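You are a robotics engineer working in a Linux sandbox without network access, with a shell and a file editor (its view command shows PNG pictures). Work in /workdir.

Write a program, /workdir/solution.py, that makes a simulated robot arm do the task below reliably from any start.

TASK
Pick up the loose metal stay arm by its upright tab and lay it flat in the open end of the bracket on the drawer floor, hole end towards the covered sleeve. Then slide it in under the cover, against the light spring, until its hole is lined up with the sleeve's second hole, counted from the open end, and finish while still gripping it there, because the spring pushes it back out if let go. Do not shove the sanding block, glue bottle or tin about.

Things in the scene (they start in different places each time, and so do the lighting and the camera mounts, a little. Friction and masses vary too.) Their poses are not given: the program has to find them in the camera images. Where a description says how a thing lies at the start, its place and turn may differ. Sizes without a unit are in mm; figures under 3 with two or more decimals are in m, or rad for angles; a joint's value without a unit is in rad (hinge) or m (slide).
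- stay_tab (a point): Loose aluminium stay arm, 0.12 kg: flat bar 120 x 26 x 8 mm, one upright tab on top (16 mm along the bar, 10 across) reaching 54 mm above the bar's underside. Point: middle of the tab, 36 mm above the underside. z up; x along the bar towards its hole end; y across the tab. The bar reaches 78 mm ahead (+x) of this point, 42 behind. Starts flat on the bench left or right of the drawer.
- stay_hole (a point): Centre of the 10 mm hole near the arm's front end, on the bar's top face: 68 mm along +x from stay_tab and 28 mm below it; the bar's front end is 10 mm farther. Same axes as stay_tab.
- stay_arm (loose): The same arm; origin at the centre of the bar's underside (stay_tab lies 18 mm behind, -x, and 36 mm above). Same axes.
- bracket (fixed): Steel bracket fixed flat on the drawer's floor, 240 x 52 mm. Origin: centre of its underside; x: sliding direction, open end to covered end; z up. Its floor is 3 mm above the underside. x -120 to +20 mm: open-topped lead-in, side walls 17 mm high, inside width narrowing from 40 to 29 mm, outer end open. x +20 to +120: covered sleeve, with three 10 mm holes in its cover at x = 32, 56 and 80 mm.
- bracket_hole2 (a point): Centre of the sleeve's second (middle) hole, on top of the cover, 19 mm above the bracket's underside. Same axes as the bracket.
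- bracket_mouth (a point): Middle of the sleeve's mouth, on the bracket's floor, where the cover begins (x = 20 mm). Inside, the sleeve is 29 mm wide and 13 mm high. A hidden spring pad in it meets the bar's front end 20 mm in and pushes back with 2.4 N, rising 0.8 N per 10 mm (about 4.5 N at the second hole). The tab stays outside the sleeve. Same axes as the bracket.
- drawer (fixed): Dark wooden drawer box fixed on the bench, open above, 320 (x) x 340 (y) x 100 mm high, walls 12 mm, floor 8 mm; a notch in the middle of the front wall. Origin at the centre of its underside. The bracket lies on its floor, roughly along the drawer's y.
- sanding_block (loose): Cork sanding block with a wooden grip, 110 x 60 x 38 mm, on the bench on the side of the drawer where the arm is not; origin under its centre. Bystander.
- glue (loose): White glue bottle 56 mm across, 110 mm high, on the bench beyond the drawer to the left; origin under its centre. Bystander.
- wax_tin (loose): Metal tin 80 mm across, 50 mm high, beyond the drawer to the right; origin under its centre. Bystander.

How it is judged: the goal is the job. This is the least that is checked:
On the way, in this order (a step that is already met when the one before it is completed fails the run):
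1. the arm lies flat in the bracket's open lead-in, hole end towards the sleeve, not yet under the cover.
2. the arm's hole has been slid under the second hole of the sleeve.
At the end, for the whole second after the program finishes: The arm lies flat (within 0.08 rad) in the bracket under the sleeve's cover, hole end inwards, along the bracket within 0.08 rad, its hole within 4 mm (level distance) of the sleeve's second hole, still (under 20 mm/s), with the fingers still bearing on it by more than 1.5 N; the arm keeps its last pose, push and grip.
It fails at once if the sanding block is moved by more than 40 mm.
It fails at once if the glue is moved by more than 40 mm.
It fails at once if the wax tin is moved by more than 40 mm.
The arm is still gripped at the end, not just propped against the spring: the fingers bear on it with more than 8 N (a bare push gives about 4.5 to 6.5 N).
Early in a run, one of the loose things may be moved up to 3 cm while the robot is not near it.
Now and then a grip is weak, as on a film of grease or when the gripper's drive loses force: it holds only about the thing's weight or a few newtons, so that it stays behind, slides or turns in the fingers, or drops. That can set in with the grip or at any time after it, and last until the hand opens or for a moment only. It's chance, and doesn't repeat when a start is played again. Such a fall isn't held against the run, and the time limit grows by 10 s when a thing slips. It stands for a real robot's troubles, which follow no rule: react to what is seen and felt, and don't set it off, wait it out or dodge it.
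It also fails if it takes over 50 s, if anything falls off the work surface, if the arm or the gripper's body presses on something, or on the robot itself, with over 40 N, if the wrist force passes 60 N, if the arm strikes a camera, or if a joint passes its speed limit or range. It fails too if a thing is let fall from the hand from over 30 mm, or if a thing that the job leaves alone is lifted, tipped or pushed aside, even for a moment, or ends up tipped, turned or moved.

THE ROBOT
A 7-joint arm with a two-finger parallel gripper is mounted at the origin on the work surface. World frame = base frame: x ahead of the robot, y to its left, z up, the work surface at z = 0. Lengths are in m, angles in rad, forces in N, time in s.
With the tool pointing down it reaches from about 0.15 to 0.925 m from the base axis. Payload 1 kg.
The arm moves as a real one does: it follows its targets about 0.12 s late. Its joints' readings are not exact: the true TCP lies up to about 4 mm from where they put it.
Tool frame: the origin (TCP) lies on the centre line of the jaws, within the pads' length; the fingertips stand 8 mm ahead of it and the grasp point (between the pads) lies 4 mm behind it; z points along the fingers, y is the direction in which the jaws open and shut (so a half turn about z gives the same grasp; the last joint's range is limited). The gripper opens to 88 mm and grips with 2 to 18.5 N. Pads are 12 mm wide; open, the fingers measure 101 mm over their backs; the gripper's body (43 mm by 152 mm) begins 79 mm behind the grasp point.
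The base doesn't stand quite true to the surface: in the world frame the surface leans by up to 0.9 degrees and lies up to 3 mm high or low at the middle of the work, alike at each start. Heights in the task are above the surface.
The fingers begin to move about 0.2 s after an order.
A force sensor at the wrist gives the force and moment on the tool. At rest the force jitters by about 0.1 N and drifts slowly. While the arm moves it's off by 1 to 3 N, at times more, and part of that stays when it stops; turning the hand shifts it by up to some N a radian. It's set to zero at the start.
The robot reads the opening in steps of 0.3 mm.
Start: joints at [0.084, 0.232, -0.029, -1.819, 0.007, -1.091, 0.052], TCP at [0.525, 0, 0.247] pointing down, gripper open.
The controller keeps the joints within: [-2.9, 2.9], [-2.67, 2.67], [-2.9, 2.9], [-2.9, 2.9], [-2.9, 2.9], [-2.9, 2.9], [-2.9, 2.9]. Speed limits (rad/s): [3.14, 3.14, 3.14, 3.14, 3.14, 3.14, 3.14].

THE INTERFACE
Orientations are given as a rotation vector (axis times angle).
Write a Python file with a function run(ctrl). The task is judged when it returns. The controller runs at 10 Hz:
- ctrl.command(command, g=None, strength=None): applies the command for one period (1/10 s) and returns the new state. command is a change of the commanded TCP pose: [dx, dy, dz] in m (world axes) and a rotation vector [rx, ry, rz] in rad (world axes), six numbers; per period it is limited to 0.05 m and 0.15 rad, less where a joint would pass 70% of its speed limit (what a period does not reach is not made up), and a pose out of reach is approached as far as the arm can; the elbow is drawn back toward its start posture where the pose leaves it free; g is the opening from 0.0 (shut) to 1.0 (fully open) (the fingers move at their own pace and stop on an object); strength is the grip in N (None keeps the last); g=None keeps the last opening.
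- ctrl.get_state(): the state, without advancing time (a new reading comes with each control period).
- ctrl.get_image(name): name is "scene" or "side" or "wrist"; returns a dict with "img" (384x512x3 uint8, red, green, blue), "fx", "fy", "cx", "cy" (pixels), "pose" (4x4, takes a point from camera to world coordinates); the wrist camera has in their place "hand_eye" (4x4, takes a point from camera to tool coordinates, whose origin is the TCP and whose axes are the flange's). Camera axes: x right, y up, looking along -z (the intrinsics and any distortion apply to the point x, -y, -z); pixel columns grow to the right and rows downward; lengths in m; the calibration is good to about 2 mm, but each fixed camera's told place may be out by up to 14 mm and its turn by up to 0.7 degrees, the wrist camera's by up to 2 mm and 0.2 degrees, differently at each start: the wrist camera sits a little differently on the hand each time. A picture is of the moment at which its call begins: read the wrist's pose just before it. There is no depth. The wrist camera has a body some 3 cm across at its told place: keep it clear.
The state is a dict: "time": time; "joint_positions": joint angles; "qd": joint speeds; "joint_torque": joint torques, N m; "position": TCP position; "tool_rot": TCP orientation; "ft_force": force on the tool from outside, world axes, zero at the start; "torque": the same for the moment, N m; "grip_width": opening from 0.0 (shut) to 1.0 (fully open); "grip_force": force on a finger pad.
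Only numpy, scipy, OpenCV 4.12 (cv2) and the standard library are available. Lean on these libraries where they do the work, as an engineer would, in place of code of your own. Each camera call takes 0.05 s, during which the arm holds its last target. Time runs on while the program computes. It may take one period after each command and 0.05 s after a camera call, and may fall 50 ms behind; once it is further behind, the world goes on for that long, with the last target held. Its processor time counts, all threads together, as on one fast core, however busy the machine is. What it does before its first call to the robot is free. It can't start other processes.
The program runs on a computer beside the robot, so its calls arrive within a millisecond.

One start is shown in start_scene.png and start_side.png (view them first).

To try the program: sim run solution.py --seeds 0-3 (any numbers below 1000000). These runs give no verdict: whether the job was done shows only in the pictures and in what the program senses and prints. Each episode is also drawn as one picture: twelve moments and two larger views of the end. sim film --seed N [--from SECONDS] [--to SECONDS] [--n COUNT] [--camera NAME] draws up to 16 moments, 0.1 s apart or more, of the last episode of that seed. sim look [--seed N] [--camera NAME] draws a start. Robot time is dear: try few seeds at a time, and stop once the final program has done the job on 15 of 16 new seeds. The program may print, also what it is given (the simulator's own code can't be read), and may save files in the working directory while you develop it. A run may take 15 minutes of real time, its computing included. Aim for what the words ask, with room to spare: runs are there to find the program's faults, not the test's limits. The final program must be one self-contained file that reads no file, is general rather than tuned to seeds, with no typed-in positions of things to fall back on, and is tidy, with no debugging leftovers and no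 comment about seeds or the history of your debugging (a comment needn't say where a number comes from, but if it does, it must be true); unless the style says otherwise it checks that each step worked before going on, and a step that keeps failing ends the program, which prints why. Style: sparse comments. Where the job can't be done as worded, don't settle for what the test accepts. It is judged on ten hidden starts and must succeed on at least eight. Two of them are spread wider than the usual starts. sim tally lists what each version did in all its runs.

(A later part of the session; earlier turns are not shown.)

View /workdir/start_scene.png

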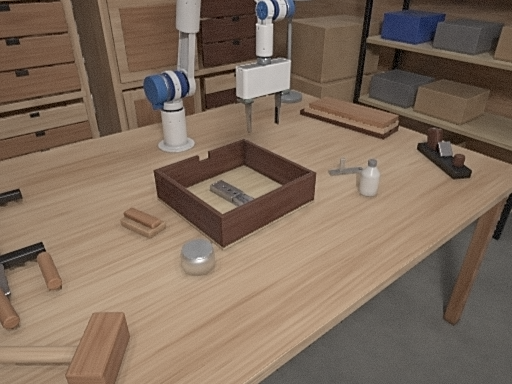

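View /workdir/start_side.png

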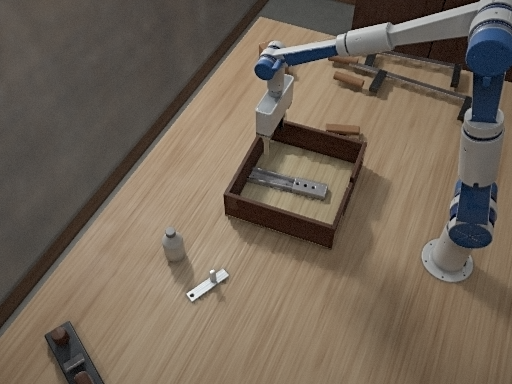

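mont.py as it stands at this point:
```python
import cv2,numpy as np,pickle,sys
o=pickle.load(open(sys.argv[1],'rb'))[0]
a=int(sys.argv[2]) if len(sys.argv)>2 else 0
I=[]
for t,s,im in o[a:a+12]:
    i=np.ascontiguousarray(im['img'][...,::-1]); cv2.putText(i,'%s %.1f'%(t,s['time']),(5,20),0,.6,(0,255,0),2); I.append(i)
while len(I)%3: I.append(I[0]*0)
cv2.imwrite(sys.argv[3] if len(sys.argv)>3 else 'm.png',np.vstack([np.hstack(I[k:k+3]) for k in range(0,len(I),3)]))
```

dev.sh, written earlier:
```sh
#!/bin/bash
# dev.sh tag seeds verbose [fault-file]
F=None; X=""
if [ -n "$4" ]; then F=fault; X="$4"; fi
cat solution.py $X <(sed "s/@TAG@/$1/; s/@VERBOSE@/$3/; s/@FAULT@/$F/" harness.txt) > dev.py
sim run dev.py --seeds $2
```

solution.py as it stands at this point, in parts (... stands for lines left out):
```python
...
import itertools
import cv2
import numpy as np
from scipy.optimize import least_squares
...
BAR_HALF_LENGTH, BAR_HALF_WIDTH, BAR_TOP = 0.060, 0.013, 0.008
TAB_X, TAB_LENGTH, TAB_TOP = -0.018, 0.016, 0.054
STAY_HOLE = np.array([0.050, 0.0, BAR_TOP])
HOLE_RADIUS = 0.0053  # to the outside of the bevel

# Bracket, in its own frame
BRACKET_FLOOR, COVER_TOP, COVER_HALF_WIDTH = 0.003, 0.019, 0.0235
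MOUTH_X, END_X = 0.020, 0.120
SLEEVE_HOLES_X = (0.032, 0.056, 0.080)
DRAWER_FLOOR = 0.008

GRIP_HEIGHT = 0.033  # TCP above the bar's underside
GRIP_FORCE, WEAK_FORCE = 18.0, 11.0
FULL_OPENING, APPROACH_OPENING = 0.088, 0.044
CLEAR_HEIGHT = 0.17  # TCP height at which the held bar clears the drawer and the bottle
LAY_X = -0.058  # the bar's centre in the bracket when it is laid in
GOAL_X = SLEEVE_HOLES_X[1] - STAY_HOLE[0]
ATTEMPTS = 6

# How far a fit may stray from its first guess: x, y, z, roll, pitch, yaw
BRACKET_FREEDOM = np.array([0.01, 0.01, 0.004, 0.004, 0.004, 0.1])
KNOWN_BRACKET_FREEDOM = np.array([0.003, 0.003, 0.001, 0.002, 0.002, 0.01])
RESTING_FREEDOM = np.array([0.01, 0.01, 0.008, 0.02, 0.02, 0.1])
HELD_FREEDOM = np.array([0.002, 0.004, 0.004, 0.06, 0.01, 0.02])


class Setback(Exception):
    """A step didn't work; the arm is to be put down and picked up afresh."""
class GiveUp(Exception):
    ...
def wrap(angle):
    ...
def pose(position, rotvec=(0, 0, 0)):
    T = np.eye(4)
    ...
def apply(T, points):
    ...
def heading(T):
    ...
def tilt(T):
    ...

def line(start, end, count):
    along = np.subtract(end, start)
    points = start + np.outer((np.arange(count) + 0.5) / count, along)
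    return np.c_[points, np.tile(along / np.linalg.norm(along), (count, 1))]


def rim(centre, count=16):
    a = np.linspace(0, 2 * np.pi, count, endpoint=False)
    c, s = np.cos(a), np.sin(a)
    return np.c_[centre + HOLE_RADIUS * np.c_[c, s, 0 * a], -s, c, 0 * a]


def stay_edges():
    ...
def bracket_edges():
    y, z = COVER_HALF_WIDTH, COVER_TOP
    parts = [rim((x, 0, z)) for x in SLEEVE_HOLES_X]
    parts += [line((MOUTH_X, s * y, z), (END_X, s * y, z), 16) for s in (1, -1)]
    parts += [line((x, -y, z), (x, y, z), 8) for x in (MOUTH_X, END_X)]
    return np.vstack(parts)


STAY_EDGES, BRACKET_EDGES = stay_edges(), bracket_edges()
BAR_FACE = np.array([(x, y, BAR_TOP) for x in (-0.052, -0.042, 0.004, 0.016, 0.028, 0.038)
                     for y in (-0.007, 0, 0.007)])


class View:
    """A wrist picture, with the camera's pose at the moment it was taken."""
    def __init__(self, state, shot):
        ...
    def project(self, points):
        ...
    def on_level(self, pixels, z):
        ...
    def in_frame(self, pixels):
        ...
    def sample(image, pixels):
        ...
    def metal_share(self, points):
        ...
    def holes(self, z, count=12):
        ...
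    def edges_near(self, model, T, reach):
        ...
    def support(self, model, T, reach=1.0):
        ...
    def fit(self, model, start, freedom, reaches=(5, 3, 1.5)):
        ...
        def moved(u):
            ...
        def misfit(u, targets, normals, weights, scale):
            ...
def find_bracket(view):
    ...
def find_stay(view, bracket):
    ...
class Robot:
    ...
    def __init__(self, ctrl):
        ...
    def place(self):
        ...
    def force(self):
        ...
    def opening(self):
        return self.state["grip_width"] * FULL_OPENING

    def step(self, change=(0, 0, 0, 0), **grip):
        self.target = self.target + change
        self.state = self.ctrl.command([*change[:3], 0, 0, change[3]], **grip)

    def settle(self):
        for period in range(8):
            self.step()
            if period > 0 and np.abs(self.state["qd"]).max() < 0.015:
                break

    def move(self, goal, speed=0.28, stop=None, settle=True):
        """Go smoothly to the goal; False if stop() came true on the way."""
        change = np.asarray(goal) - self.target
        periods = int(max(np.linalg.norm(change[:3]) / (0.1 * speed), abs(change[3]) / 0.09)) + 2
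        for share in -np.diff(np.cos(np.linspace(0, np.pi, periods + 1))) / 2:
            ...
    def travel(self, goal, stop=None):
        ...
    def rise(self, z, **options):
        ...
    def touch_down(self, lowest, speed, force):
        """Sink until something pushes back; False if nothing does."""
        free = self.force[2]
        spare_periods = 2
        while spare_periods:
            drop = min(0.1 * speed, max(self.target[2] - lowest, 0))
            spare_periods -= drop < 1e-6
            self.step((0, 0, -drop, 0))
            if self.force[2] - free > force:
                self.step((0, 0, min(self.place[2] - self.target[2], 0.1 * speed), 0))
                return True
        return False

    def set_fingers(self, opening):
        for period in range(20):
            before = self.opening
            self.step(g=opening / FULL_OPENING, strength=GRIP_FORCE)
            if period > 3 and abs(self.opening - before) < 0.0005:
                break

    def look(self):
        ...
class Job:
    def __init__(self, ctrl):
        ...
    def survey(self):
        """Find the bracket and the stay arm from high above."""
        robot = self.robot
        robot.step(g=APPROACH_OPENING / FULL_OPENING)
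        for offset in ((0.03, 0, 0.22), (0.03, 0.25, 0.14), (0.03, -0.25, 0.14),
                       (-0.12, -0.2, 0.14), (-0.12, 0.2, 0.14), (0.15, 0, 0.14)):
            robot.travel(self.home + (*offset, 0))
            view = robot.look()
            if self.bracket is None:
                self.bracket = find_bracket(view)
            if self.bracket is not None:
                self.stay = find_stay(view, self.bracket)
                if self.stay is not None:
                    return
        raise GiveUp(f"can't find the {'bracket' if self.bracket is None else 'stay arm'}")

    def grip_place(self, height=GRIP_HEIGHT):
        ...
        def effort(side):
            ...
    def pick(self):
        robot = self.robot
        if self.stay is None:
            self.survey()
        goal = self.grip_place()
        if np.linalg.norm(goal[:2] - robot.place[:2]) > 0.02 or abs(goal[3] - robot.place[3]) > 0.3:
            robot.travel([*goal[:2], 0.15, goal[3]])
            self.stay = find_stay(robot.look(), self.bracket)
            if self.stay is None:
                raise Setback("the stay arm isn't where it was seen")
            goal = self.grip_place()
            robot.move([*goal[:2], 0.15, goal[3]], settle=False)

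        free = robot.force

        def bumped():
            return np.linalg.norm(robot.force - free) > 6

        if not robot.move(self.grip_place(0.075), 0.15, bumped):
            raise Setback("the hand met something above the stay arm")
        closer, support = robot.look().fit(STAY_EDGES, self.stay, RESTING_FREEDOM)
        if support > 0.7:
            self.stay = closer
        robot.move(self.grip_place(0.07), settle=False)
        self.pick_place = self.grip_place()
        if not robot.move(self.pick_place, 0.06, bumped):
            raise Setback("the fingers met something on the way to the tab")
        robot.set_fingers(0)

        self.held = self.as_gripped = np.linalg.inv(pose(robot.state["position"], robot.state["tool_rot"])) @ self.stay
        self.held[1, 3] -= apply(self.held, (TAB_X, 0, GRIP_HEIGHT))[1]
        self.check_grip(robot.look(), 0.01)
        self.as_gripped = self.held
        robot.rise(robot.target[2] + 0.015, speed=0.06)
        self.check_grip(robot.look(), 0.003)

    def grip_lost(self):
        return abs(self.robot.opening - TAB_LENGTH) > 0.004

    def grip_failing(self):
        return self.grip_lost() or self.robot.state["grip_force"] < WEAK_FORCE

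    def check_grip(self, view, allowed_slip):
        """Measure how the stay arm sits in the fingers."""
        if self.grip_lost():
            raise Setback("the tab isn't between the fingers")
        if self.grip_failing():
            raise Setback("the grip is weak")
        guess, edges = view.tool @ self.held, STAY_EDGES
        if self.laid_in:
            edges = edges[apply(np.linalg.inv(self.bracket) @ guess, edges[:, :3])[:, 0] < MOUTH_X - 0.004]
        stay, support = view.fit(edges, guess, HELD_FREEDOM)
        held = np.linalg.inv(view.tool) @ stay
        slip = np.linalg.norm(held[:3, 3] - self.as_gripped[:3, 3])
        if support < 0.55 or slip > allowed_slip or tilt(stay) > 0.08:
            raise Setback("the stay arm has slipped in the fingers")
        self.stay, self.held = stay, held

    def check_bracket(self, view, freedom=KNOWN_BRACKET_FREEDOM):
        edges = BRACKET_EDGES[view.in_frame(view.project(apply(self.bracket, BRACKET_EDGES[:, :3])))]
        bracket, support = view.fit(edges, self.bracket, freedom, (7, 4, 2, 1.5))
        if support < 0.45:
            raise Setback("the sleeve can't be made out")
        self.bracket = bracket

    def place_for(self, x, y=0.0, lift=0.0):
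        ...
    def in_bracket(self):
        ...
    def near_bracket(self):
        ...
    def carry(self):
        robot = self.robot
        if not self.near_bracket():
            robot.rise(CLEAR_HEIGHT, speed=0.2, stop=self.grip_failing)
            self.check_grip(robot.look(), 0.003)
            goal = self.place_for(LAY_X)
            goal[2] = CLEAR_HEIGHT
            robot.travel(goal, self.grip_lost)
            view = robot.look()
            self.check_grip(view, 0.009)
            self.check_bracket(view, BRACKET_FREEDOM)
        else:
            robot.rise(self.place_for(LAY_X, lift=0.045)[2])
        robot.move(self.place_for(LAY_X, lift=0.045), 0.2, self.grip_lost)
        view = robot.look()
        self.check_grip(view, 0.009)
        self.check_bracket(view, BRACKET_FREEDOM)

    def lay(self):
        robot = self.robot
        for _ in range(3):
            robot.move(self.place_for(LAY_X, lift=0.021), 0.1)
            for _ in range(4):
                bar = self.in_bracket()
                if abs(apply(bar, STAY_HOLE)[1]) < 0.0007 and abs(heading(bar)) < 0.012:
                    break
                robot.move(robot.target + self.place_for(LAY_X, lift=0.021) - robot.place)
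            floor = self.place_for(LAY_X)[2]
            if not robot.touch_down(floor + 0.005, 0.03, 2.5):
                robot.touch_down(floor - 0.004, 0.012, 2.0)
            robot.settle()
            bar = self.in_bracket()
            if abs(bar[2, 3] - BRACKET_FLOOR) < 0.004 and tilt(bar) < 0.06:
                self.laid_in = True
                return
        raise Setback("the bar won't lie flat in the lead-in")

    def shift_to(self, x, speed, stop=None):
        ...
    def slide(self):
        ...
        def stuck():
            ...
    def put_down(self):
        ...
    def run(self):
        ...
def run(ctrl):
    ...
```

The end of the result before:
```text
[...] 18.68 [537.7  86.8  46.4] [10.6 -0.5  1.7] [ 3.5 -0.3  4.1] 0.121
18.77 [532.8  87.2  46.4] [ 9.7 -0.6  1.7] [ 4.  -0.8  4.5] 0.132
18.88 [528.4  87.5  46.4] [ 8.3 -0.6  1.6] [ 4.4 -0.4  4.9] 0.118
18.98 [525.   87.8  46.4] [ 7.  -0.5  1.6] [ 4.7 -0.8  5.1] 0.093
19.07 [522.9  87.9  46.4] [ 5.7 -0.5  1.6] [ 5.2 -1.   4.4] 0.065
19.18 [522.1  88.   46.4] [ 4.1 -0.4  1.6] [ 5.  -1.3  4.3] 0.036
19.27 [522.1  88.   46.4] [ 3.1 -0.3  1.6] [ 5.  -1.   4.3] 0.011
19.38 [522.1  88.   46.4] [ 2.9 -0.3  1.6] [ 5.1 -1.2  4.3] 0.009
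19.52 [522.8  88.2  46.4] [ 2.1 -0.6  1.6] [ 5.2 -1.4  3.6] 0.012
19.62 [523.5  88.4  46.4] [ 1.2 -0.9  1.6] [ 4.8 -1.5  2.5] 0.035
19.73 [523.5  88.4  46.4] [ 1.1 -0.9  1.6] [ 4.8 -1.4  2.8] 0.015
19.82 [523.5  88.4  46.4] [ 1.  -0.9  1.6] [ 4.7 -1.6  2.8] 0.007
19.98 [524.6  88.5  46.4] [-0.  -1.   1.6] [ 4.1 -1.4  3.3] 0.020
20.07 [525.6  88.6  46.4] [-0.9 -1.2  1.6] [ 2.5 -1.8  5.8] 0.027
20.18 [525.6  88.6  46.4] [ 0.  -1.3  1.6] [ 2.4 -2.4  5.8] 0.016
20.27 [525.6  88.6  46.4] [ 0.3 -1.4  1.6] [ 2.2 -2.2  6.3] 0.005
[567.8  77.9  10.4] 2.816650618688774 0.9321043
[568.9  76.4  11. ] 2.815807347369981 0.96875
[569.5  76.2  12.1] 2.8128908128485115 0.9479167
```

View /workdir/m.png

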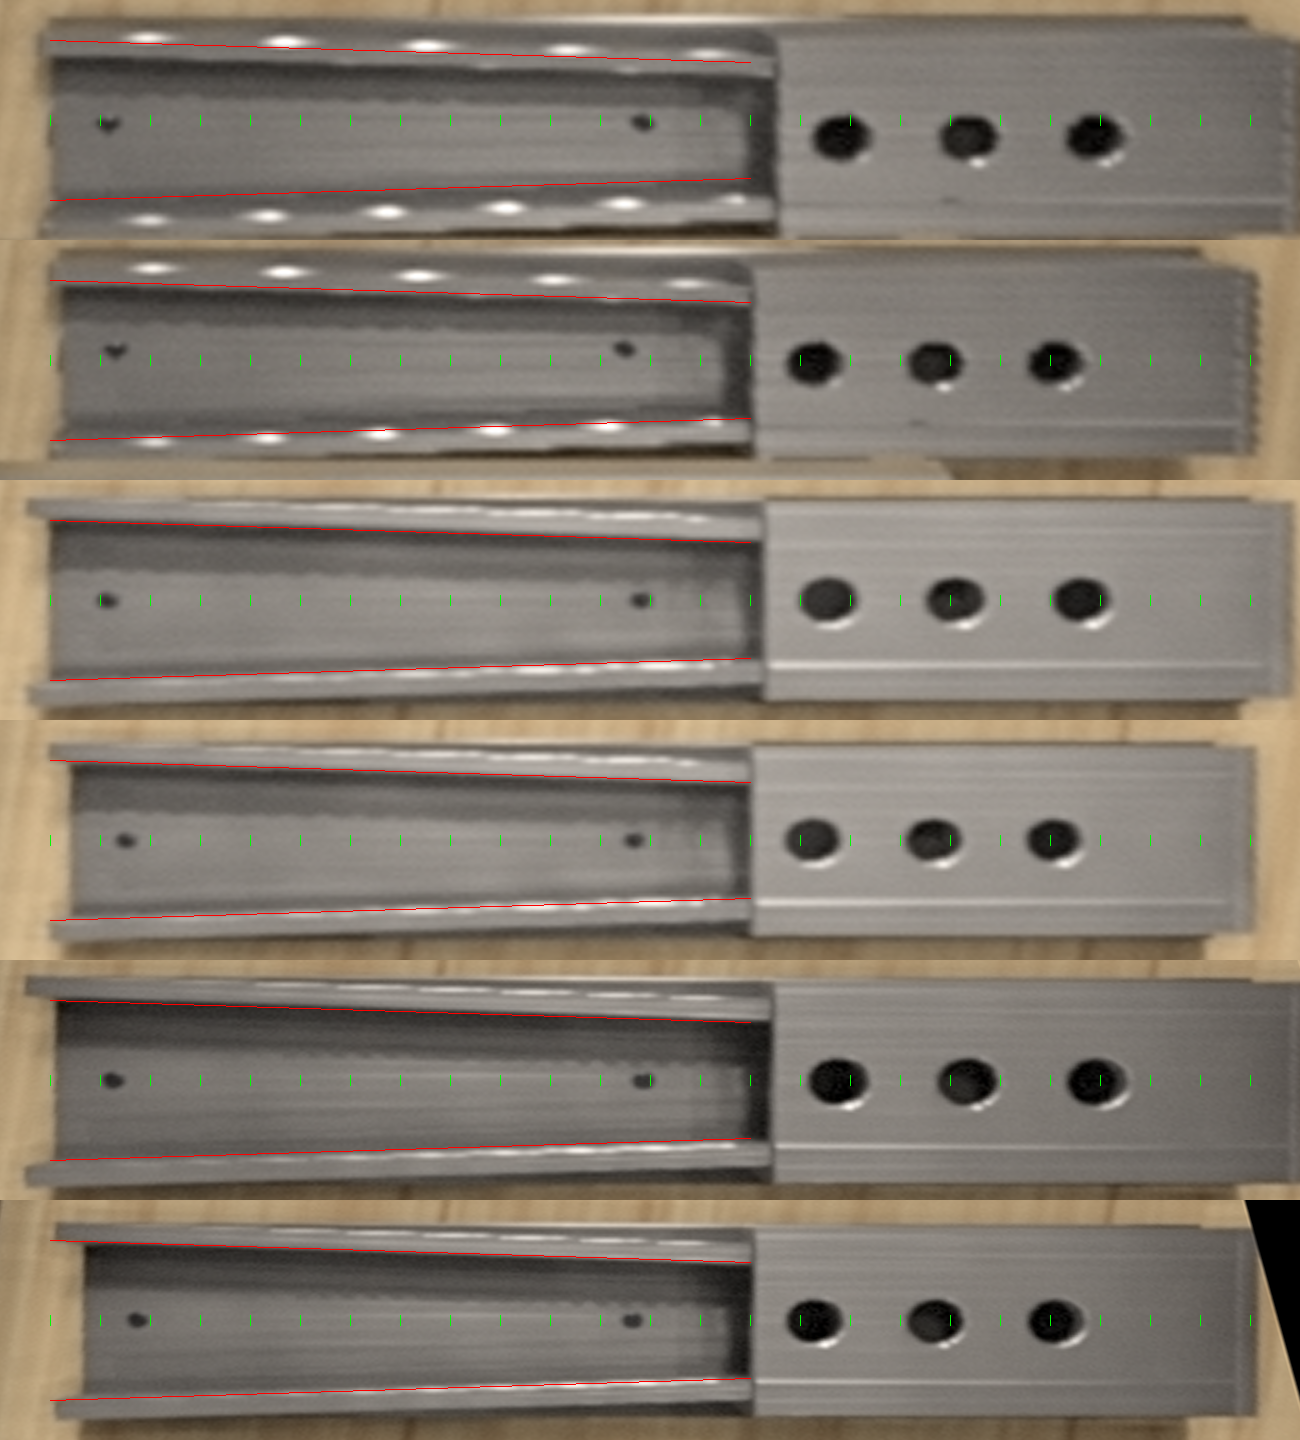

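```bash
cd /workdir; python3 - <<'E'
s=open('solution.py').read()
def rep(a,b):
    global s
    assert s.count(a)==1,a
    s=s.replace(a,b)
rep('''SLEEVE_HOLES_X = (0.032, 0.056, 0.080)
''','''SLEEVE_HOLES_X = (0.032, 0.056, 0.080)
SCREWS_X, SCREW_RADIUS = (-0.108, -0.002), 0.002
''')
rep('def rim(centre, count=16):','def rim(centre, radius=HOLE_RADIUS, count=16):')
rep('centre + HOLE_RADIUS * np.c_','centre + radius * np.c_')
rep('''    parts = [rim((x, 0, z)) for x in SLEEVE_HOLES_X]
''','''    parts = [SLEEVE_RIMS, line((-END_X, -0.012, BRACKET_FLOOR), (-END_X, 0.012, BRACKET_FLOOR), 8)]
    parts += [rim((x, 0, BRACKET_FLOOR), SCREW_RADIUS, 8) for x in SCREWS_X]
''')
rep('''STAY_EDGES, BRACKET_EDGES =''','''SLEEVE_RIMS = np.vstack([rim((x, 0, COVER_TOP)) for x in SLEEVE_HOLES_X])
STAY_EDGES, BRACKET_EDGES =''')
rep('np.array([0.003, 0.003, 0.001, 0.002, 0.002, 0.01])','np.array([0.003, 0.003, 0.0003, 0.001, 0.001, 0.004])')
rep('''        stay, support = view.fit(edges, guess, HELD_FREEDOM)
''','''        stay, support = view.fit(edges, guess, HELD_FREEDOM)
        unmoved = view.support(edges, guess, 1.5)
        if not measure and unmoved > support - 0.12:
            stay, support = guess, unmoved
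''')
rep('''    def check_grip(self, view, allowed_slip):
        """Measure how the stay arm sits in the fingers."""''','''    def check_grip(self, view, allowed_slip, measure=False):
        """Check how the stay arm sits in the fingers.

        Edges are faint against the bracket, so unless told to measure, keep the known pose
        if the picture doesn't clearly speak against it.
        """''')
rep('self.check_grip(robot.look(), 0.01)','self.check_grip(robot.look(), 0.01, measure=True)')
rep('''speed=0.06)
        self.check_grip(robot.look(), 0.003)''','''speed=0.06)
        self.check_grip(robot.look(), 0.003, measure=True)''')
rep('''        edges = BRACKET_EDGES[view.in_frame(view.project(apply(self.bracket, BRACKET_EDGES[:, :3])))]
        bracket, support = view.fit(edges, self.bracket, freedom, (7, 4, 2, 1.5))
''','''        bracket, _ = view.fit(SLEEVE_RIMS, self.bracket, KNOWN_BRACKET_FREEDOM, (6, 3))
        points = apply(bracket, BRACKET_EDGES[:, :3])
        pixels, stay = view.project(points), view.tool @ self.held
        bar_top = stay[2, 3] + BAR_TOP
        x, y, _ = apply(np.linalg.inv(stay), view.on_level(pixels, bar_top)).T
        hidden = (points[:, 2] < bar_top) & (abs(x) < BAR_HALF_LENGTH + 0.003) & (abs(y) < BAR_HALF_WIDTH + 0.005)
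        bracket, support = view.fit(BRACKET_EDGES[view.in_frame(pixels) & ~hidden], bracket, freedom, (2.5, 2, 1.5))
''')
rep('''        view = robot.look()
        self.check_grip(view, 0.009)
        self.check_bracket(view, BRACKET_FREEDOM)

    def lay''','''        self.in_bracket()

    def lay''')
rep('''            if self.force[2] - free > force:
                self.step((0, 0, min(self.place[2] - self.target[2], 0.1 * speed), 0))
                return True
        return False
''','''            if self.force[2] - free > force:
                self.step((0, 0, 0.1 * speed, 0))
                return True
        return False

    def ease_off(self, force):
        """Rise until the upward force on the hand is down to about that."""
        for _ in range(3):
            self.settle()
            if self.force[2] < force + 1:
                break
            self.step((0, 0, (self.force[2] - force) / STIFFNESS, 0))
''')
rep('''ATTEMPTS = 6
''','''STIFFNESS = 6000  # of the arm, upwards, N/m
ATTEMPTS = 6
''')
rep('''            floor = self.place_for(LAY_X)[2]
''','''            floor, free = self.place_for(LAY_X)[2], robot.force[2]
''')
rep('''0.012, 2.0)
            robot.settle()
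''','''0.01, 2.0)
            robot.ease_off(free + 2.5)
''')
rep('''            if period > 0 and np.abs(self.state["qd"]).max() < 0.015:''','''            if period > 0 and np.abs(self.state["qd"]).max() < 0.04:''')
rep('''    def settle(self):
        for period in range(8):
            self.step()
            if period > 0 and np.abs(self.state["qd"]).max() < 0.04:
''','''    def settle(self):
        for period in range(8):
            before = self.place
            self.step()
            if period > 0 and np.all(np.abs(self.place - before) < (0.0004, 0.0004, 0.0004, 0.003)):
''')
open('solution.py','w').write(s)
h=open('harness.txt').read().replace('def _c(self,view,a):','def _c(self,view,a,**k):').replace('_cg(self,view,a)','_cg(self,view,a,**k)')
open('harness.txt','w').write(h)
E
./dev.sh b 0-2 1
```

```text
seed 0: ran (32.32 s, 0.12 s of it while the program computed)
  peaks (forces smoothed over 0.04 s; joint_speed as a share of its limit): {'wrist_N': 11.52, 'joint_speed': 0.26}
  printed:
    data/b_71785.pkl
    6.6 pick held [ -0.8 -17.1  33.3] B [483.2  49.9  10.1] yaw 2.984 tilt 0.000 rel [-124.4  380.7   -8. ] yaw -1.682 tilt 0.010 F [0.  0.2 0.9] w 16.0 g 18.0 [0.7, 0.6, 0.95, 1.0]
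    7.4 pick held [ -0.8 -17.1  33.3] B [483.2  49.9  10.1] yaw 2.984 tilt 0.000 rel [-124.4  380.7   -8. ] yaw -1.682 tilt 0.010 F [0.5 0.2 0.1] w 16.0 g 2.6 []
    Attempt 1 at 7.4 s: the grip is weak
    13.2 pick held [ -1.3 -17.1  34.3] B [483.2  49.9  10.1] yaw 2.984 tilt 0.000 rel [-124.9  381.    -7.8] yaw -1.675 tilt 0.011 F [ 0.4 -0.2  0.9] w 16.0 g 18.0 [0.95, 0.79, 0.96, 0.98]
    14.0 pick held [ -1.3 -17.1  34.3] B [483.2  49.9  10.1] yaw 2.984 tilt 0.000 rel [-124.9  381.    -7.8] yaw -1.675 tilt 0.011 F [ 0.1  0.  -0.8] w 16.0 g 9.5 []
    Attempt 2 at 14.0 s: the grip is weak
    19.7 pick held [ -1.1 -17.1  34.1] B [483.2  49.9  10.1] yaw 2.984 tilt 0.000 rel [-125.6  382.    -7.9] yaw -1.666 tilt 0.012 F [ 0.4 -0.   1. ] w 16.0 g 18.0 [0.63, 0.78, 0.98, 0.99]
    20.5 pick held [ -1.4 -17.   34.5] B [483.2  49.9  10.1] yaw 2.984 tilt 0.000 rel [-125.   381.9    6.1] yaw -1.668 tilt 0.012 F [ 0.4 -0.1 -1.2] w 16.0 g 18.0 [1.0]
    21.5 carry held [ -1.4 -17.   34.5] B [483.2  49.9  10.1] yaw 2.984 tilt 0.000 rel [-125.   382.   125.9] yaw -1.669 tilt 0.012 F [ 0.3  0.3 -1.2] w 16.0 g 18.0 [1.0]
    23.8 carry held [ -1.4 -17.   34.5] B [483.2  49.9  10.1] yaw 2.984 tilt 0.000 rel [-58.2  -0.  126.3] yaw -0.000 tilt 0.012 F [-1.5 -0.7 -0.9] w 16.0 g 18.0 [1.0]
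    24.7 in_bracket held [ -1.4 -17.   34.5] B [486.6  46.3  11.1] yaw 2.983 tilt 0.001 rel [-57.4  -0.2  49. ] yaw -0.000 tilt 0.012 F [-2.  -0.5 -1. ] w 16.0 g 18.0 [1.0, 1.0, 0.93, 0.98]
    25.6 in_bracket held [ -1.4 -17.   34.5] B [486.8  46.2  11.2] yaw 2.984 tilt 0.001 rel [-57.2   0.3  24.3] yaw -0.001 tilt 0.012 F [-1.5 -0.7 -1. ] w 16.0 g 18.0 [0.79, 0.91, 0.95]
    28.1 in_bracket held [ -1.4 -17.   34.5] B [486.9  46.2  11.2] yaw 2.984 tilt 0.001 rel [-58.3  -0.1   3.6] yaw -0.001 tilt 0.011 F [-0.5 -0.5  2.8] w 16.0 g 18.0 [0.65, 0.97, 0.98]
    29.3 in_bracket held [ -1.4 -17.   34.5] B [487.2  45.9  11.5] yaw 2.983 tilt 0.001 rel [-27.2  -0.2   3.2] yaw 0.001 tilt 0.011 F [-0.8 -1.   1.9] w 16.0 g 18.0 [0.94, 0.94, 0.98]
    30.5 in_bracket held [ -1.4 -17.   34.5] B [487.   45.6  11.5] yaw 2.983 tilt 0.001 rel [ 5.  -0.3  3.6] yaw -0.001 tilt 0.011 F [ 2.9 -2.1 -1.9] w 16.0 g 18.0 [0.98, 0.91, 1.0]
    31.0 in_bracket held [ -1.4 -17.   34.5] B [487.   45.6  11.6] yaw 2.984 tilt 0.001 rel [ 6.4 -0.2  3.4] yaw 0.000 tilt 0.011 F [ 2.8 -2.  -1.4] w 16.0 g 18.0 [0.96, 0.94, 1.0]
    Done: the holes are 0.5 mm apart, grip 18 N
seed 1: ran (17.75 s)
  peaks (forces smoothed over 0.04 s; joint_speed as a share of its limit): {'wrist_N': 5.1, 'joint_speed': 0.52}
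  printed:
    data/b_78231.pkl
    6.5 pick held [ -0.7 -18.8  33.2] B [627.5 -83.2  12. ] yaw -2.985 tilt 0.003 rel [ -47.  -410.7   -7.3] yaw -1.648 tilt 0.037 F [0.1 0.  0.5] w 16.0 g 18.0 [0.73, 0.51, 0.95, 0.87]
    7.2 pick held [ -0.7 -18.4  33.2] B [627.5 -83.2  12. ] yaw -2.985 tilt 0.003 rel [ -47.3 -410.5    7.5] yaw -1.654 tilt 0.035 F [-0.  -0.  -1.5] w 16.0 g 18.0 [0.91]
    8.3 carry held [ -0.7 -18.4  33.2] B [627.5 -83.2  12. ] yaw -2.985 tilt 0.003 rel [ -47.5 -410.6  125.1] yaw -1.653 tilt 0.035 F [ 0.   0.2 -1.2] w 16.0 g 18.0 [0.89]
    10.7 carry held [ -0.7 -18.4  33.2] B [627.5 -83.2  12. ] yaw -2.985 tilt 0.003 rel [-58.5   0.6 125.7] yaw -0.001 tilt 0.032 F [ 0.2  1.5 -1.4] w 16.0 g 18.0 [1.0]
    11.5 in_bracket held [ -0.7 -18.4  33.2] B [629.9 -85.9  10.8] yaw -2.986 tilt 0.006 rel [-58.   -0.4  48.7] yaw 0.001 tilt 0.033 F [ 0.3  1.4 -1.4] w 16.0 g 18.0 [1.0, 1.0, 1.0, 0.93]
    12.2 in_bracket held [ -0.7 -18.4  33.2] B [630.  -85.9  10.7] yaw -2.986 tilt 0.006 rel [-58.    0.   24.6] yaw -0.000 tilt 0.033 F [ 0.3  1.5 -1.3] w 16.0 g 18.0 [0.75, 0.99, 0.92]
    14.0 in_bracket held [ -0.7 -18.4  33.2] B [630.  -86.   10.7] yaw -2.986 tilt 0.006 rel [-58.3   0.2   3.9] yaw -0.000 tilt 0.033 F [-0.1  1.5  0.8] w 16.0 g 18.0 [0.58, 0.99, 1.0]
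    15.2 in_bracket held [ -0.7 -18.4  33.2] B [630.5 -86.2  11.2] yaw -2.985 tilt 0.006 rel [-27.5  -0.3   3.3] yaw -0.000 tilt 0.033 F [0.7 1.2 1.2] w 16.0 g 18.0 [0.96, 0.98, 0.99]
    16.4 in_bracket held [ -0.7 -18.4  33.2] B [630.5 -86.7  11.3] yaw -2.985 tilt 0.006 rel [ 5.4 -1.1  3.6] yaw 0.000 tilt 0.032 F [ 4.7  1.8 -2. ] w 16.0 g 18.0 [0.92, 0.97, 0.94]
    Done: the holes are 1.4 mm apart, grip 18 N
seed 2: ran (19.58 s, 0.08 s of it while the program computed)
  peaks (forces smoothed over 0.04 s; joint_speed as a share of its limit): {'wrist_N': 4.66, 'joint_speed': 0.26}
  printed:
    data/b_88622.pkl
    6.9 pick held [ -0.7 -17.2  33.5] B [566.   77.7  13.4] yaw 2.815 tilt 0.001 rel [ 16.3 518.  -13.4] yaw -1.214 tilt 0.010 F [ 0.2 -0.3 -0.3] w 16.0 g 18.0 [0.95, 0.56, 0.95, 1.0]
    7.6 pick held [ -0.8 -17.1  33.7] B [566.   77.7  13.4] yaw 2.815 tilt 0.001 rel [ 16.2 518.2   2. ] yaw -1.216 tilt 0.006 F [-0.  -0.1 -1.8] w 16.0 g 18.0 [0.96]
    8.8 carry held [ -0.8 -17.1  33.7] B [566.   77.7  13.4] yaw 2.815 tilt 0.001 rel [ 16.2 518.1 123.7] yaw -1.216 tilt 0.007 F [ 0.  -0.1 -1.7] w 16.0 g 18.0 [1.0]
    11.3 carry held [ -0.8 -17.1  33.7] B [566.   77.7  13.4] yaw 2.815 tilt 0.001 rel [-58.3   0.4 123.8] yaw -0.000 tilt 0.007 F [-0.1  0.4 -1.7] w 16.0 g 18.0 [0.95]
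    12.2 in_bracket held [ -0.8 -17.1  33.7] B [567.8  77.2  10.6] yaw 2.810 tilt 0.002 rel [-58.   -0.1  49.1] yaw -0.000 tilt 0.008 F [ 0.2  0.3 -1.5] w 16.0 g 18.0 [0.94, 1.0, 0.93, 0.94]
    12.9 in_bracket held [ -0.8 -17.1  33.7] B [567.8  77.2  10.5] yaw 2.813 tilt 0.002 rel [-58.    0.2  24.7] yaw -0.003 tilt 0.008 F [-0.2  0.1 -1.5] w 16.0 g 18.0 [0.79, 0.96, 0.92]
    15.4 in_bracket held [ -0.8 -17.1  33.7] B [567.6  77.1  10.4] yaw 2.814 tilt 0.002 rel [-58.7  -0.1   3.5] yaw -0.003 tilt 0.008 F [0.6 0.5 1.8] w 16.0 g 18.0 [0.58, 1.0, 0.88]
    16.5 in_bracket held [ -0.8 -17.1  33.7] B [567.8  76.7  10.7] yaw 2.811 tilt 0.001 rel [-27.3  -0.3   2.9] yaw 0.002 tilt 0.007 F [0.5 0.3 0.9] w 16.0 g 18.0 [0.96, 0.95, 0.92]
    17.8 in_bracket held [ -0.8 -17.1  33.7] B [567.7  76.4  11. ] yaw 2.812 tilt 0.002 rel [ 5.1 -0.2  3.1] yaw -0.001 tilt 0.008 F [ 3.9 -1.4 -1.6] w 16.0 g 18.0 [0.88, 0.92, 0.94]
    18.2 in_bracket held [ -0.8 -17.1  33.7] B [567.7  76.4  11. ] yaw 2.812 tilt 0.003 rel [ 6.4 -0.2  3. ] yaw -0.000 tilt 0.008 F [ 4.3 -1.3 -1.1] w 16.0 g 18.0 [0.83, 0.94, 0.91]
    Done: the holes are 0.4 mm apart, grip 18 N
seed 0 drawn, picture: /workdir/pics/film_9_0.png
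seed 1 drawn, picture: /workdir/pics/film_9_1.png
seed 2 drawn, picture: /workdir/pics/film_9_2.png
3 run
```

```bash
cd /workdir; cat > lg.py <<'E'
import pickle,sys,numpy as np
np.set_printoptions(precision=1,suppress=True,linewidth=200)
o,log=pickle.load(open(sys.argv[1],'rb'))
for s,c in log:
    if float(sys.argv[2])<s['time']<float(sys.argv[3]): print('%.2f'%s['time'],s['position']*1000,s['ft_force'],'w %.1f g %.1f'%(s['grip_width']*88,s['grip_force']))
E
python3 lg.py data/b_71785.pkl 5.8 9.6; echo; python3 lg.py data/b_71785.pkl 12.8 16;  python3 mont.py data/b_71785.pkl 1 m0.png
```

View /workdir/m0.png

```text
5.83 [ 542.3 -362.3   42.3] [ 0.4 -0.3  0. ] w 43.9 g 0.0
5.92 [ 542.3 -362.3   38.1] [ 0.6 -0.1  0.4] w 43.9 g 0.0
6.03 [ 542.3 -362.4   36.4] [0.4 0.1 0.1] w 43.9 g 0.0
6.12 [ 542.5 -362.5   36.1] [ 0.3  0.1 -0. ] w 43.9 g 0.0
6.22 [ 542.5 -362.5   35.9] [ 0.2 -0.1 -0.1] w 43.9 g 0.0
6.33 [ 542.5 -362.4   35.7] [ 0.3 -0.2  0.1] w 43.9 g 0.0
6.42 [ 542.4 -362.4   35.5] [ 0.2 -0.  -0.2] w 32.6 g 0.0
6.53 [ 542.3 -362.3   35.4] [ 0.1 -0.6  0.8] w 16.0 g 18.0
6.62 [ 542.4 -362.3   35.4] [0.  0.2 0.9] w 16.0 g 18.0
6.78 [ 542.4 -362.2   35.7] [ 0.3 -0.1 -0.5] w 16.0 g 3.2
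6.88 [ 542.  -362.2   37.6] [ 0.4 -0.3 -0.1] w 16.0 g 2.6
6.97 [ 541.2 -362.    41.9] [ 0.2 -0.2 -0.2] w 16.0 g 2.6
7.08 [ 541.5 -362.1   47.1] [ 0.2 -0.   0.1] w 16.0 g 2.6
7.17 [ 542.2 -362.3   50.3] [ 0.1  0.3 -0.1] w 16.0 g 2.6
7.28 [ 542.3 -362.3   50.9] [ 0.4  0.1 -0.5] w 16.0 g 2.6
7.38 [ 542.3 -362.3   50.9] [0.5 0.2 0.1] w 16.0 g 2.6
7.53 [ 542.4 -362.3   50.8] [0.3 0.3 0. ] w 16.0 g 2.6
7.62 [ 542.5 -362.4   50.9] [ 0.3  0.2 -0.6] w 16.0 g 2.6
7.72 [ 542.6 -362.4   51. ] [ 0.2  0.2 -0.4] w 16.0 g 2.6
7.83 [ 542.7 -362.5   51.1] [ 0.4  0.3 -0.4] w 16.0 g 2.6
7.92 [ 542.8 -362.5   51.2] [ 0.4  0.4 -0.2] w 16.0 g 2.6
8.03 [ 542.8 -362.6   51.3] [ 0.4  0.2 -0.4] w 16.0 g 2.6
8.12 [ 543.  -362.8   51.3] [0.  0.4 0.1] w 16.0 g 2.6
8.22 [ 543.6 -363.1   50.5] [0.3 0.3 0.7] w 16.0 g 2.6
8.32 [ 543.4 -363.    47.3] [ 0.4 -0.7  0.7] w 16.0 g 2.6
8.43 [ 542.9 -362.9   43.4] [ 0.2 -0.3  0.5] w 16.0 g 2.6
8.53 [ 542.6 -362.8   39.9] [0.1 0.2 0.1] w 16.0 g 2.6
8.62 [ 542.4 -362.8   36.9] [ 0.3 -0.9 -0.1] w 16.0 g 2.6
8.72 [ 542.3 -362.7   35.4] [ 0.4 -0.4  0.3] w 16.0 g 2.6
8.82 [ 542.3 -362.7   35.1] [ 0.1 -0.4  0.2] w 16.0 g 2.6
8.93 [ 542.4 -362.7   35. ] [ 0.1 -0.4  0.5] w 16.0 g 2.6
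9.03 [ 542.5 -362.6   35. ] [ 0.2 -0.5  0.4] w 16.0 g 2.6
9.12 [ 542.6 -362.2   34.8] [ 0.3 -0.   0.2] w 27.6 g 0.0
9.22 [ 542.6 -362.1   34.8] [ 0.2 -0.2 -0.1] w 41.2 g 0.0
9.32 [ 542.5 -362.2   34.8] [ 0.3 -0.   0.1] w 43.6 g 0.0
9.43 [ 542.5 -362.3   34.7] [ 0.3 -0.   0.1] w 43.9 g 0.0
9.53 [ 542.1 -362.1   35.2] [ 0.3  0.  -0.5] w 43.9 g 0.0

12.82 [ 543.3 -363.    36.6] [0.4 0.1 0. ] w 43.9 g 0.0
12.93 [ 543.3 -363.    36.6] [0.4 0.1 0. ] w 43.9 g 0.0
13.03 [ 543.3 -363.    36.6] [ 0.4 -0.1  0. ] w 32.6 g 0.0
13.12 [ 543.3 -363.    36.6] [ 0.3 -0.2  1.2] w 16.0 g 18.0
13.22 [ 543.3 -363.    36.6] [ 0.4 -0.2  0.9] w 16.0 g 18.0
13.38 [ 543.3 -363.    36.6] [ 0.6 -0.1  0.8] w 16.0 g 18.0
13.47 [ 542.5 -362.5   37.1] [-0.1  0.2 -1.3] w 16.0 g 18.0
13.57 [ 541.5 -362.1   40.9] [ 0.3 -0.1 -1.6] w 16.0 g 18.0
13.68 [ 541.7 -362.4   46.4] [ 0.4  0.1 -0.9] w 16.0 g 18.0
13.78 [ 542.8 -362.7   50.1] [ 0.3 -0.1 -0.7] w 16.0 g 18.0
13.88 [ 543.  -362.8   51.1] [ 0.2  0.1 -1.1] w 16.0 g 18.0
13.97 [ 542.9 -362.7   51.1] [ 0.1  0.  -0.8] w 16.0 g 9.5
14.12 [ 543.1 -362.9   51.2] [ 0.2  0.1 -1.2] w 16.0 g 18.0
14.22 [ 543.1 -362.9   51.3] [ 0.3  0.2 -1.2] w 16.0 g 18.0
14.32 [ 543.1 -363.    51.3] [ 0.4  0.1 -1.2] w 16.0 g 18.0
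14.43 [ 543.1 -363.    51.3] [ 0.3  0.  -1.2] w 16.0 g 18.0
14.53 [ 543.1 -363.    51.4] [ 0.2  0.1 -1. ] w 16.0 g 18.0
14.62 [ 543.2 -363.    51.5] [ 0.2 -0.1 -1.3] w 16.0 g 18.0
14.72 [ 543.2 -363.1   51.5] [ 0.1 -0.1 -1.2] w 16.0 g 18.0
14.82 [ 544.1 -363.6   50.8] [ 0.   0.1 -0.9] w 16.0 g 18.0
14.93 [ 544.5 -363.8   47.9] [ 0.5 -0.5 -1.3] w 16.0 g 18.0
15.03 [ 544.2 -363.3   44.1] [ 0.1 -0.3 -1.3] w 16.0 g 18.0
15.12 [ 543.8 -363.1   40.4] [-0.   0.1 -1. ] w 16.0 g 18.0
15.22 [ 543.9 -363.3   39.5] [-2.4  1.7 11.3] w 16.0 g 18.1
15.32 [ 544.2 -363.5   39.5] [-2.3  1.7 11.2] w 16.0 g 18.1
15.43 [ 544.2 -363.5   39.5] [-1.2  0.7  8.6] w 16.0 g 18.1
15.53 [ 544.2 -363.5   39.5] [-0.8  0.2  7.8] w 16.0 g 18.1
15.62 [ 543.8 -363.2   38.9] [0.6 0.1 0.1] w 27.3 g 0.0
15.72 [ 543.7 -363.2   38.8] [ 0.5 -0.1  0.1] w 41.2 g 0.0
15.82 [ 543.6 -363.1   38.7] [ 0.4 -0.1 -0.1] w 43.6 g 0.0
15.93 [ 543.5 -363.    38.7] [ 0.4  0.  -0.1] w 43.9 g 0.0
```

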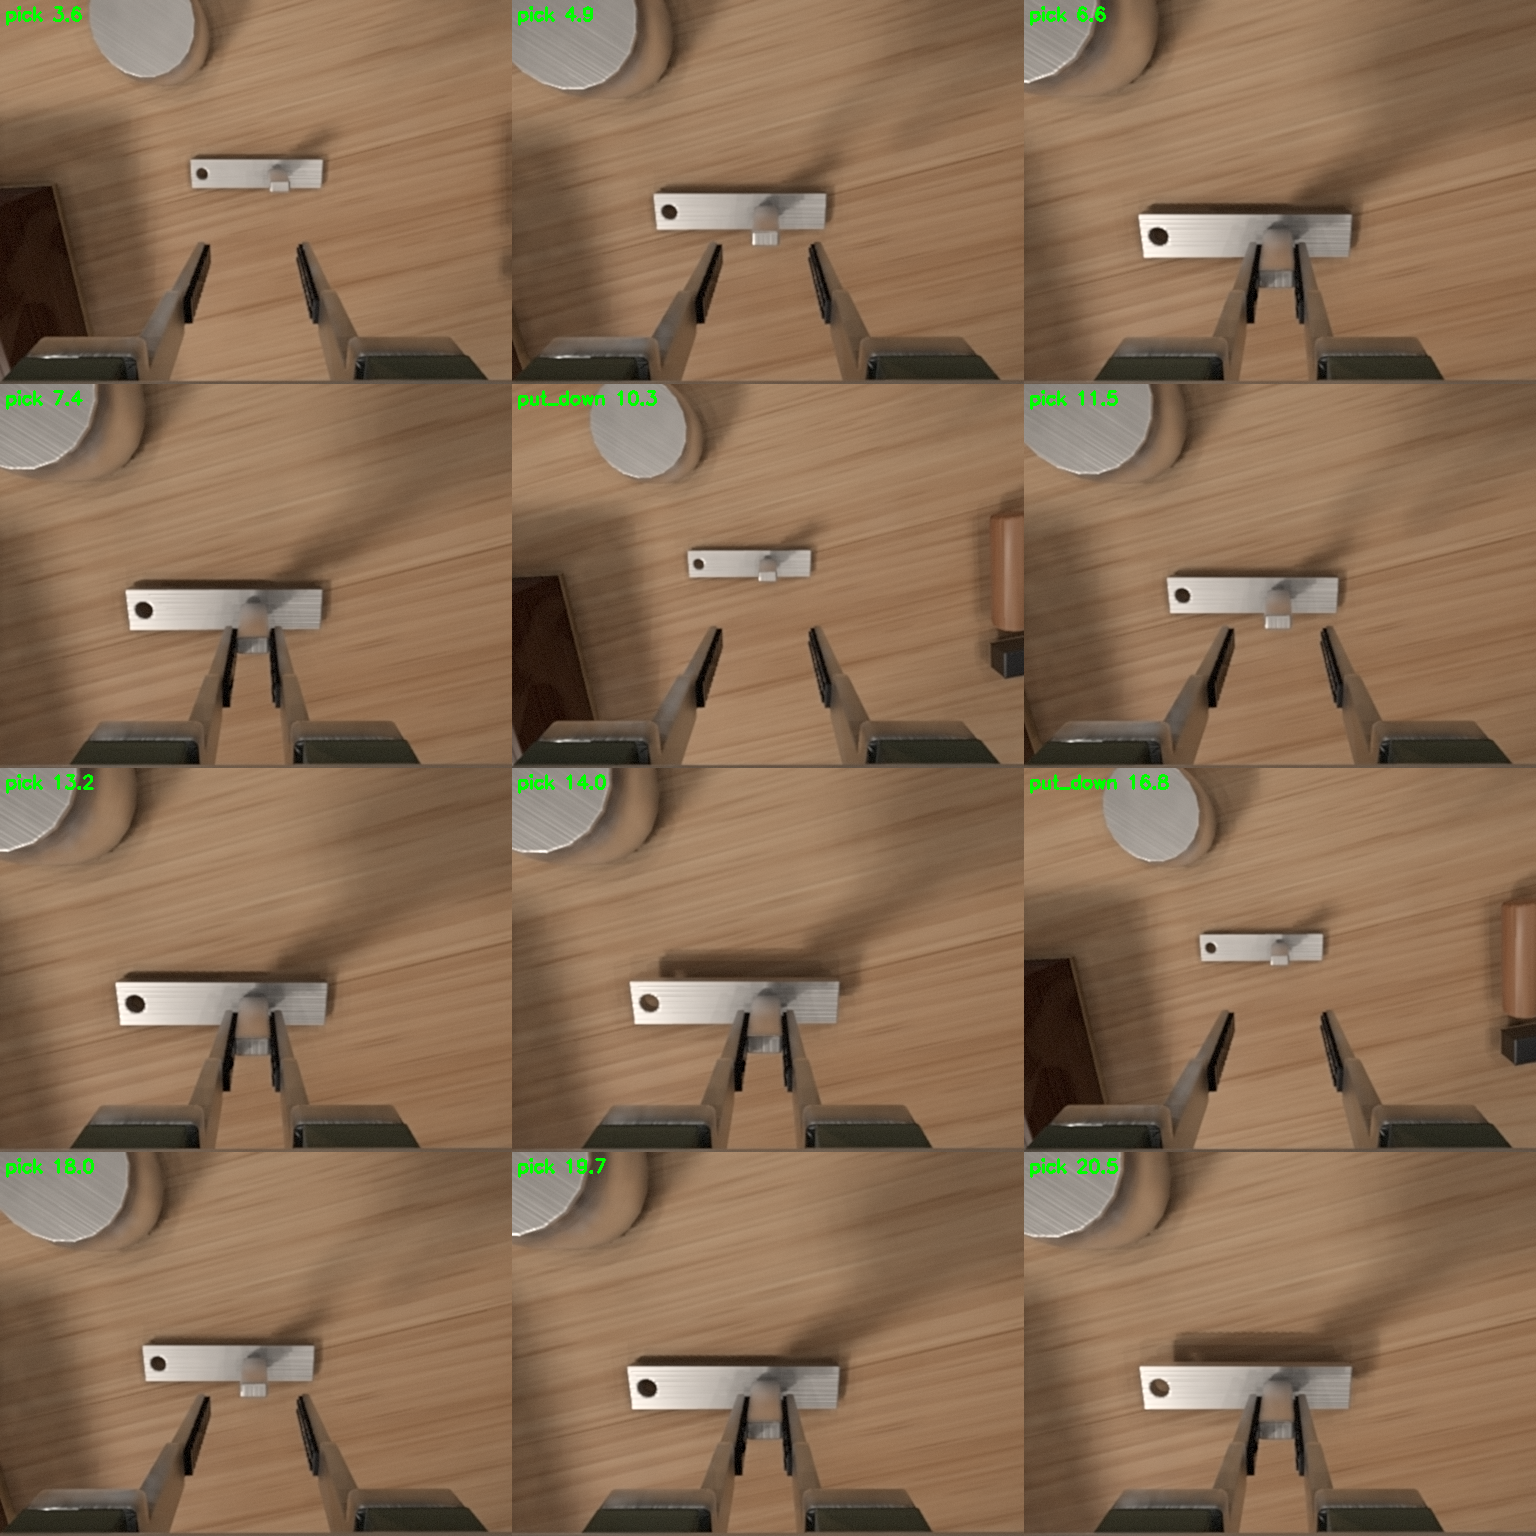

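```bash
cd /workdir; cat > f1.py <<'E'

def fault(s,st,g,strength):
    m=s.mem
    job=sys._getframe(2)
    while job and not isinstance(job.f_locals.get('self'),Job): job=job.f_back
    job=job.f_locals['self']
    if g is not None and g>0.1: m['weak']=False
    if job.bracket is not None and st['grip_force']>15 and 14<st['grip_width']*88<18 and not m.get('weak') and m.get('n',0)<2:
        d=np.linalg.norm(apply(np.linalg.inv(job.bracket),st['position'])[:2]-(-.076,0))
        plan=m.setdefault('plan',PLAN[int(job.bracket[0,3]*1e4)%len(PLAN)])
        if st['position'][2]>.085 and d<plan[m.get('n',0)]:
            m['weak']=True; m['n']=m.get('n',0)+1; print('INJECT',st['time'],d,st['position'])
    return g,(2.0 if m.get('weak') else strength)
PLAN=[(.36,.01),(.12,.01),(.05,.01)]
E
./dev.sh d 4-6 0 f1.py
```

```text
seed 4: ran (36.7 s, 0.05 s of it while the program computed)
  peaks (forces smoothed over 0.04 s; joint_speed as a share of its limit): {'wrist_N': 4.81, 'joint_speed': 0.36}
  printed:
    data/d_87130.pkl
    INJECT 9.15 0.34273110329896656 [0.54102315 0.25657069 0.17154342]
    Attempt 1 at 10.6 s: the grip is weak
    INJECT 19.6 0.008152803708977563 [0.76228509 0.00459842 0.09237627]
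    Attempt 2 at 19.8 s: the grip is weak
    Done: the holes are 0.7 mm apart, grip 18 N
seed 5: ran (36.67 s, 0.27 s of it while the program computed)
  peaks (forces smoothed over 0.04 s; joint_speed as a share of its limit): {'wrist_N': 19.55, 'joint_speed': 0.26}
  printed:
    data/d_82007.pkl
    INJECT 9.275 0.3531835624212194 [ 0.35785102 -0.25283636  0.17173216]
    Attempt 1 at 11.2 s: the grip is weak
    INJECT 20.7083 0.008658657101287486 [ 0.61037113 -0.01835206  0.09367673]
    Attempt 2 at 21.0 s: the grip is weak
    Done: the holes are 0.7 mm apart, grip 18 N
seed 6: ran (37.13 s, 0.23 s of it while the program computed)
  peaks (forces smoothed over 0.04 s; joint_speed as a share of its limit): {'wrist_N': 10.0, 'joint_speed': 0.41}
  printed:
    data/d_75366.pkl
    INJECT 9.925 0.03664615984856859 [0.61030312 0.04702777 0.17160388]
    Attempt 1 at 10.5 s: the grip is weak
    INJECT 20.0667 0.008983946490835237 [0.62129715 0.07290427 0.09709289]
    Attempt 2 at 20.4 s: the grip is weak
    Done: the holes are 0.5 mm apart, grip 18 N
seed 4 drawn, picture: /workdir/pics/film_12_4.png
seed 5 drawn, picture: /workdir/pics/film_12_5.png
seed 6 drawn, picture: /workdir/pics/film_12_6.png
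3 run
```

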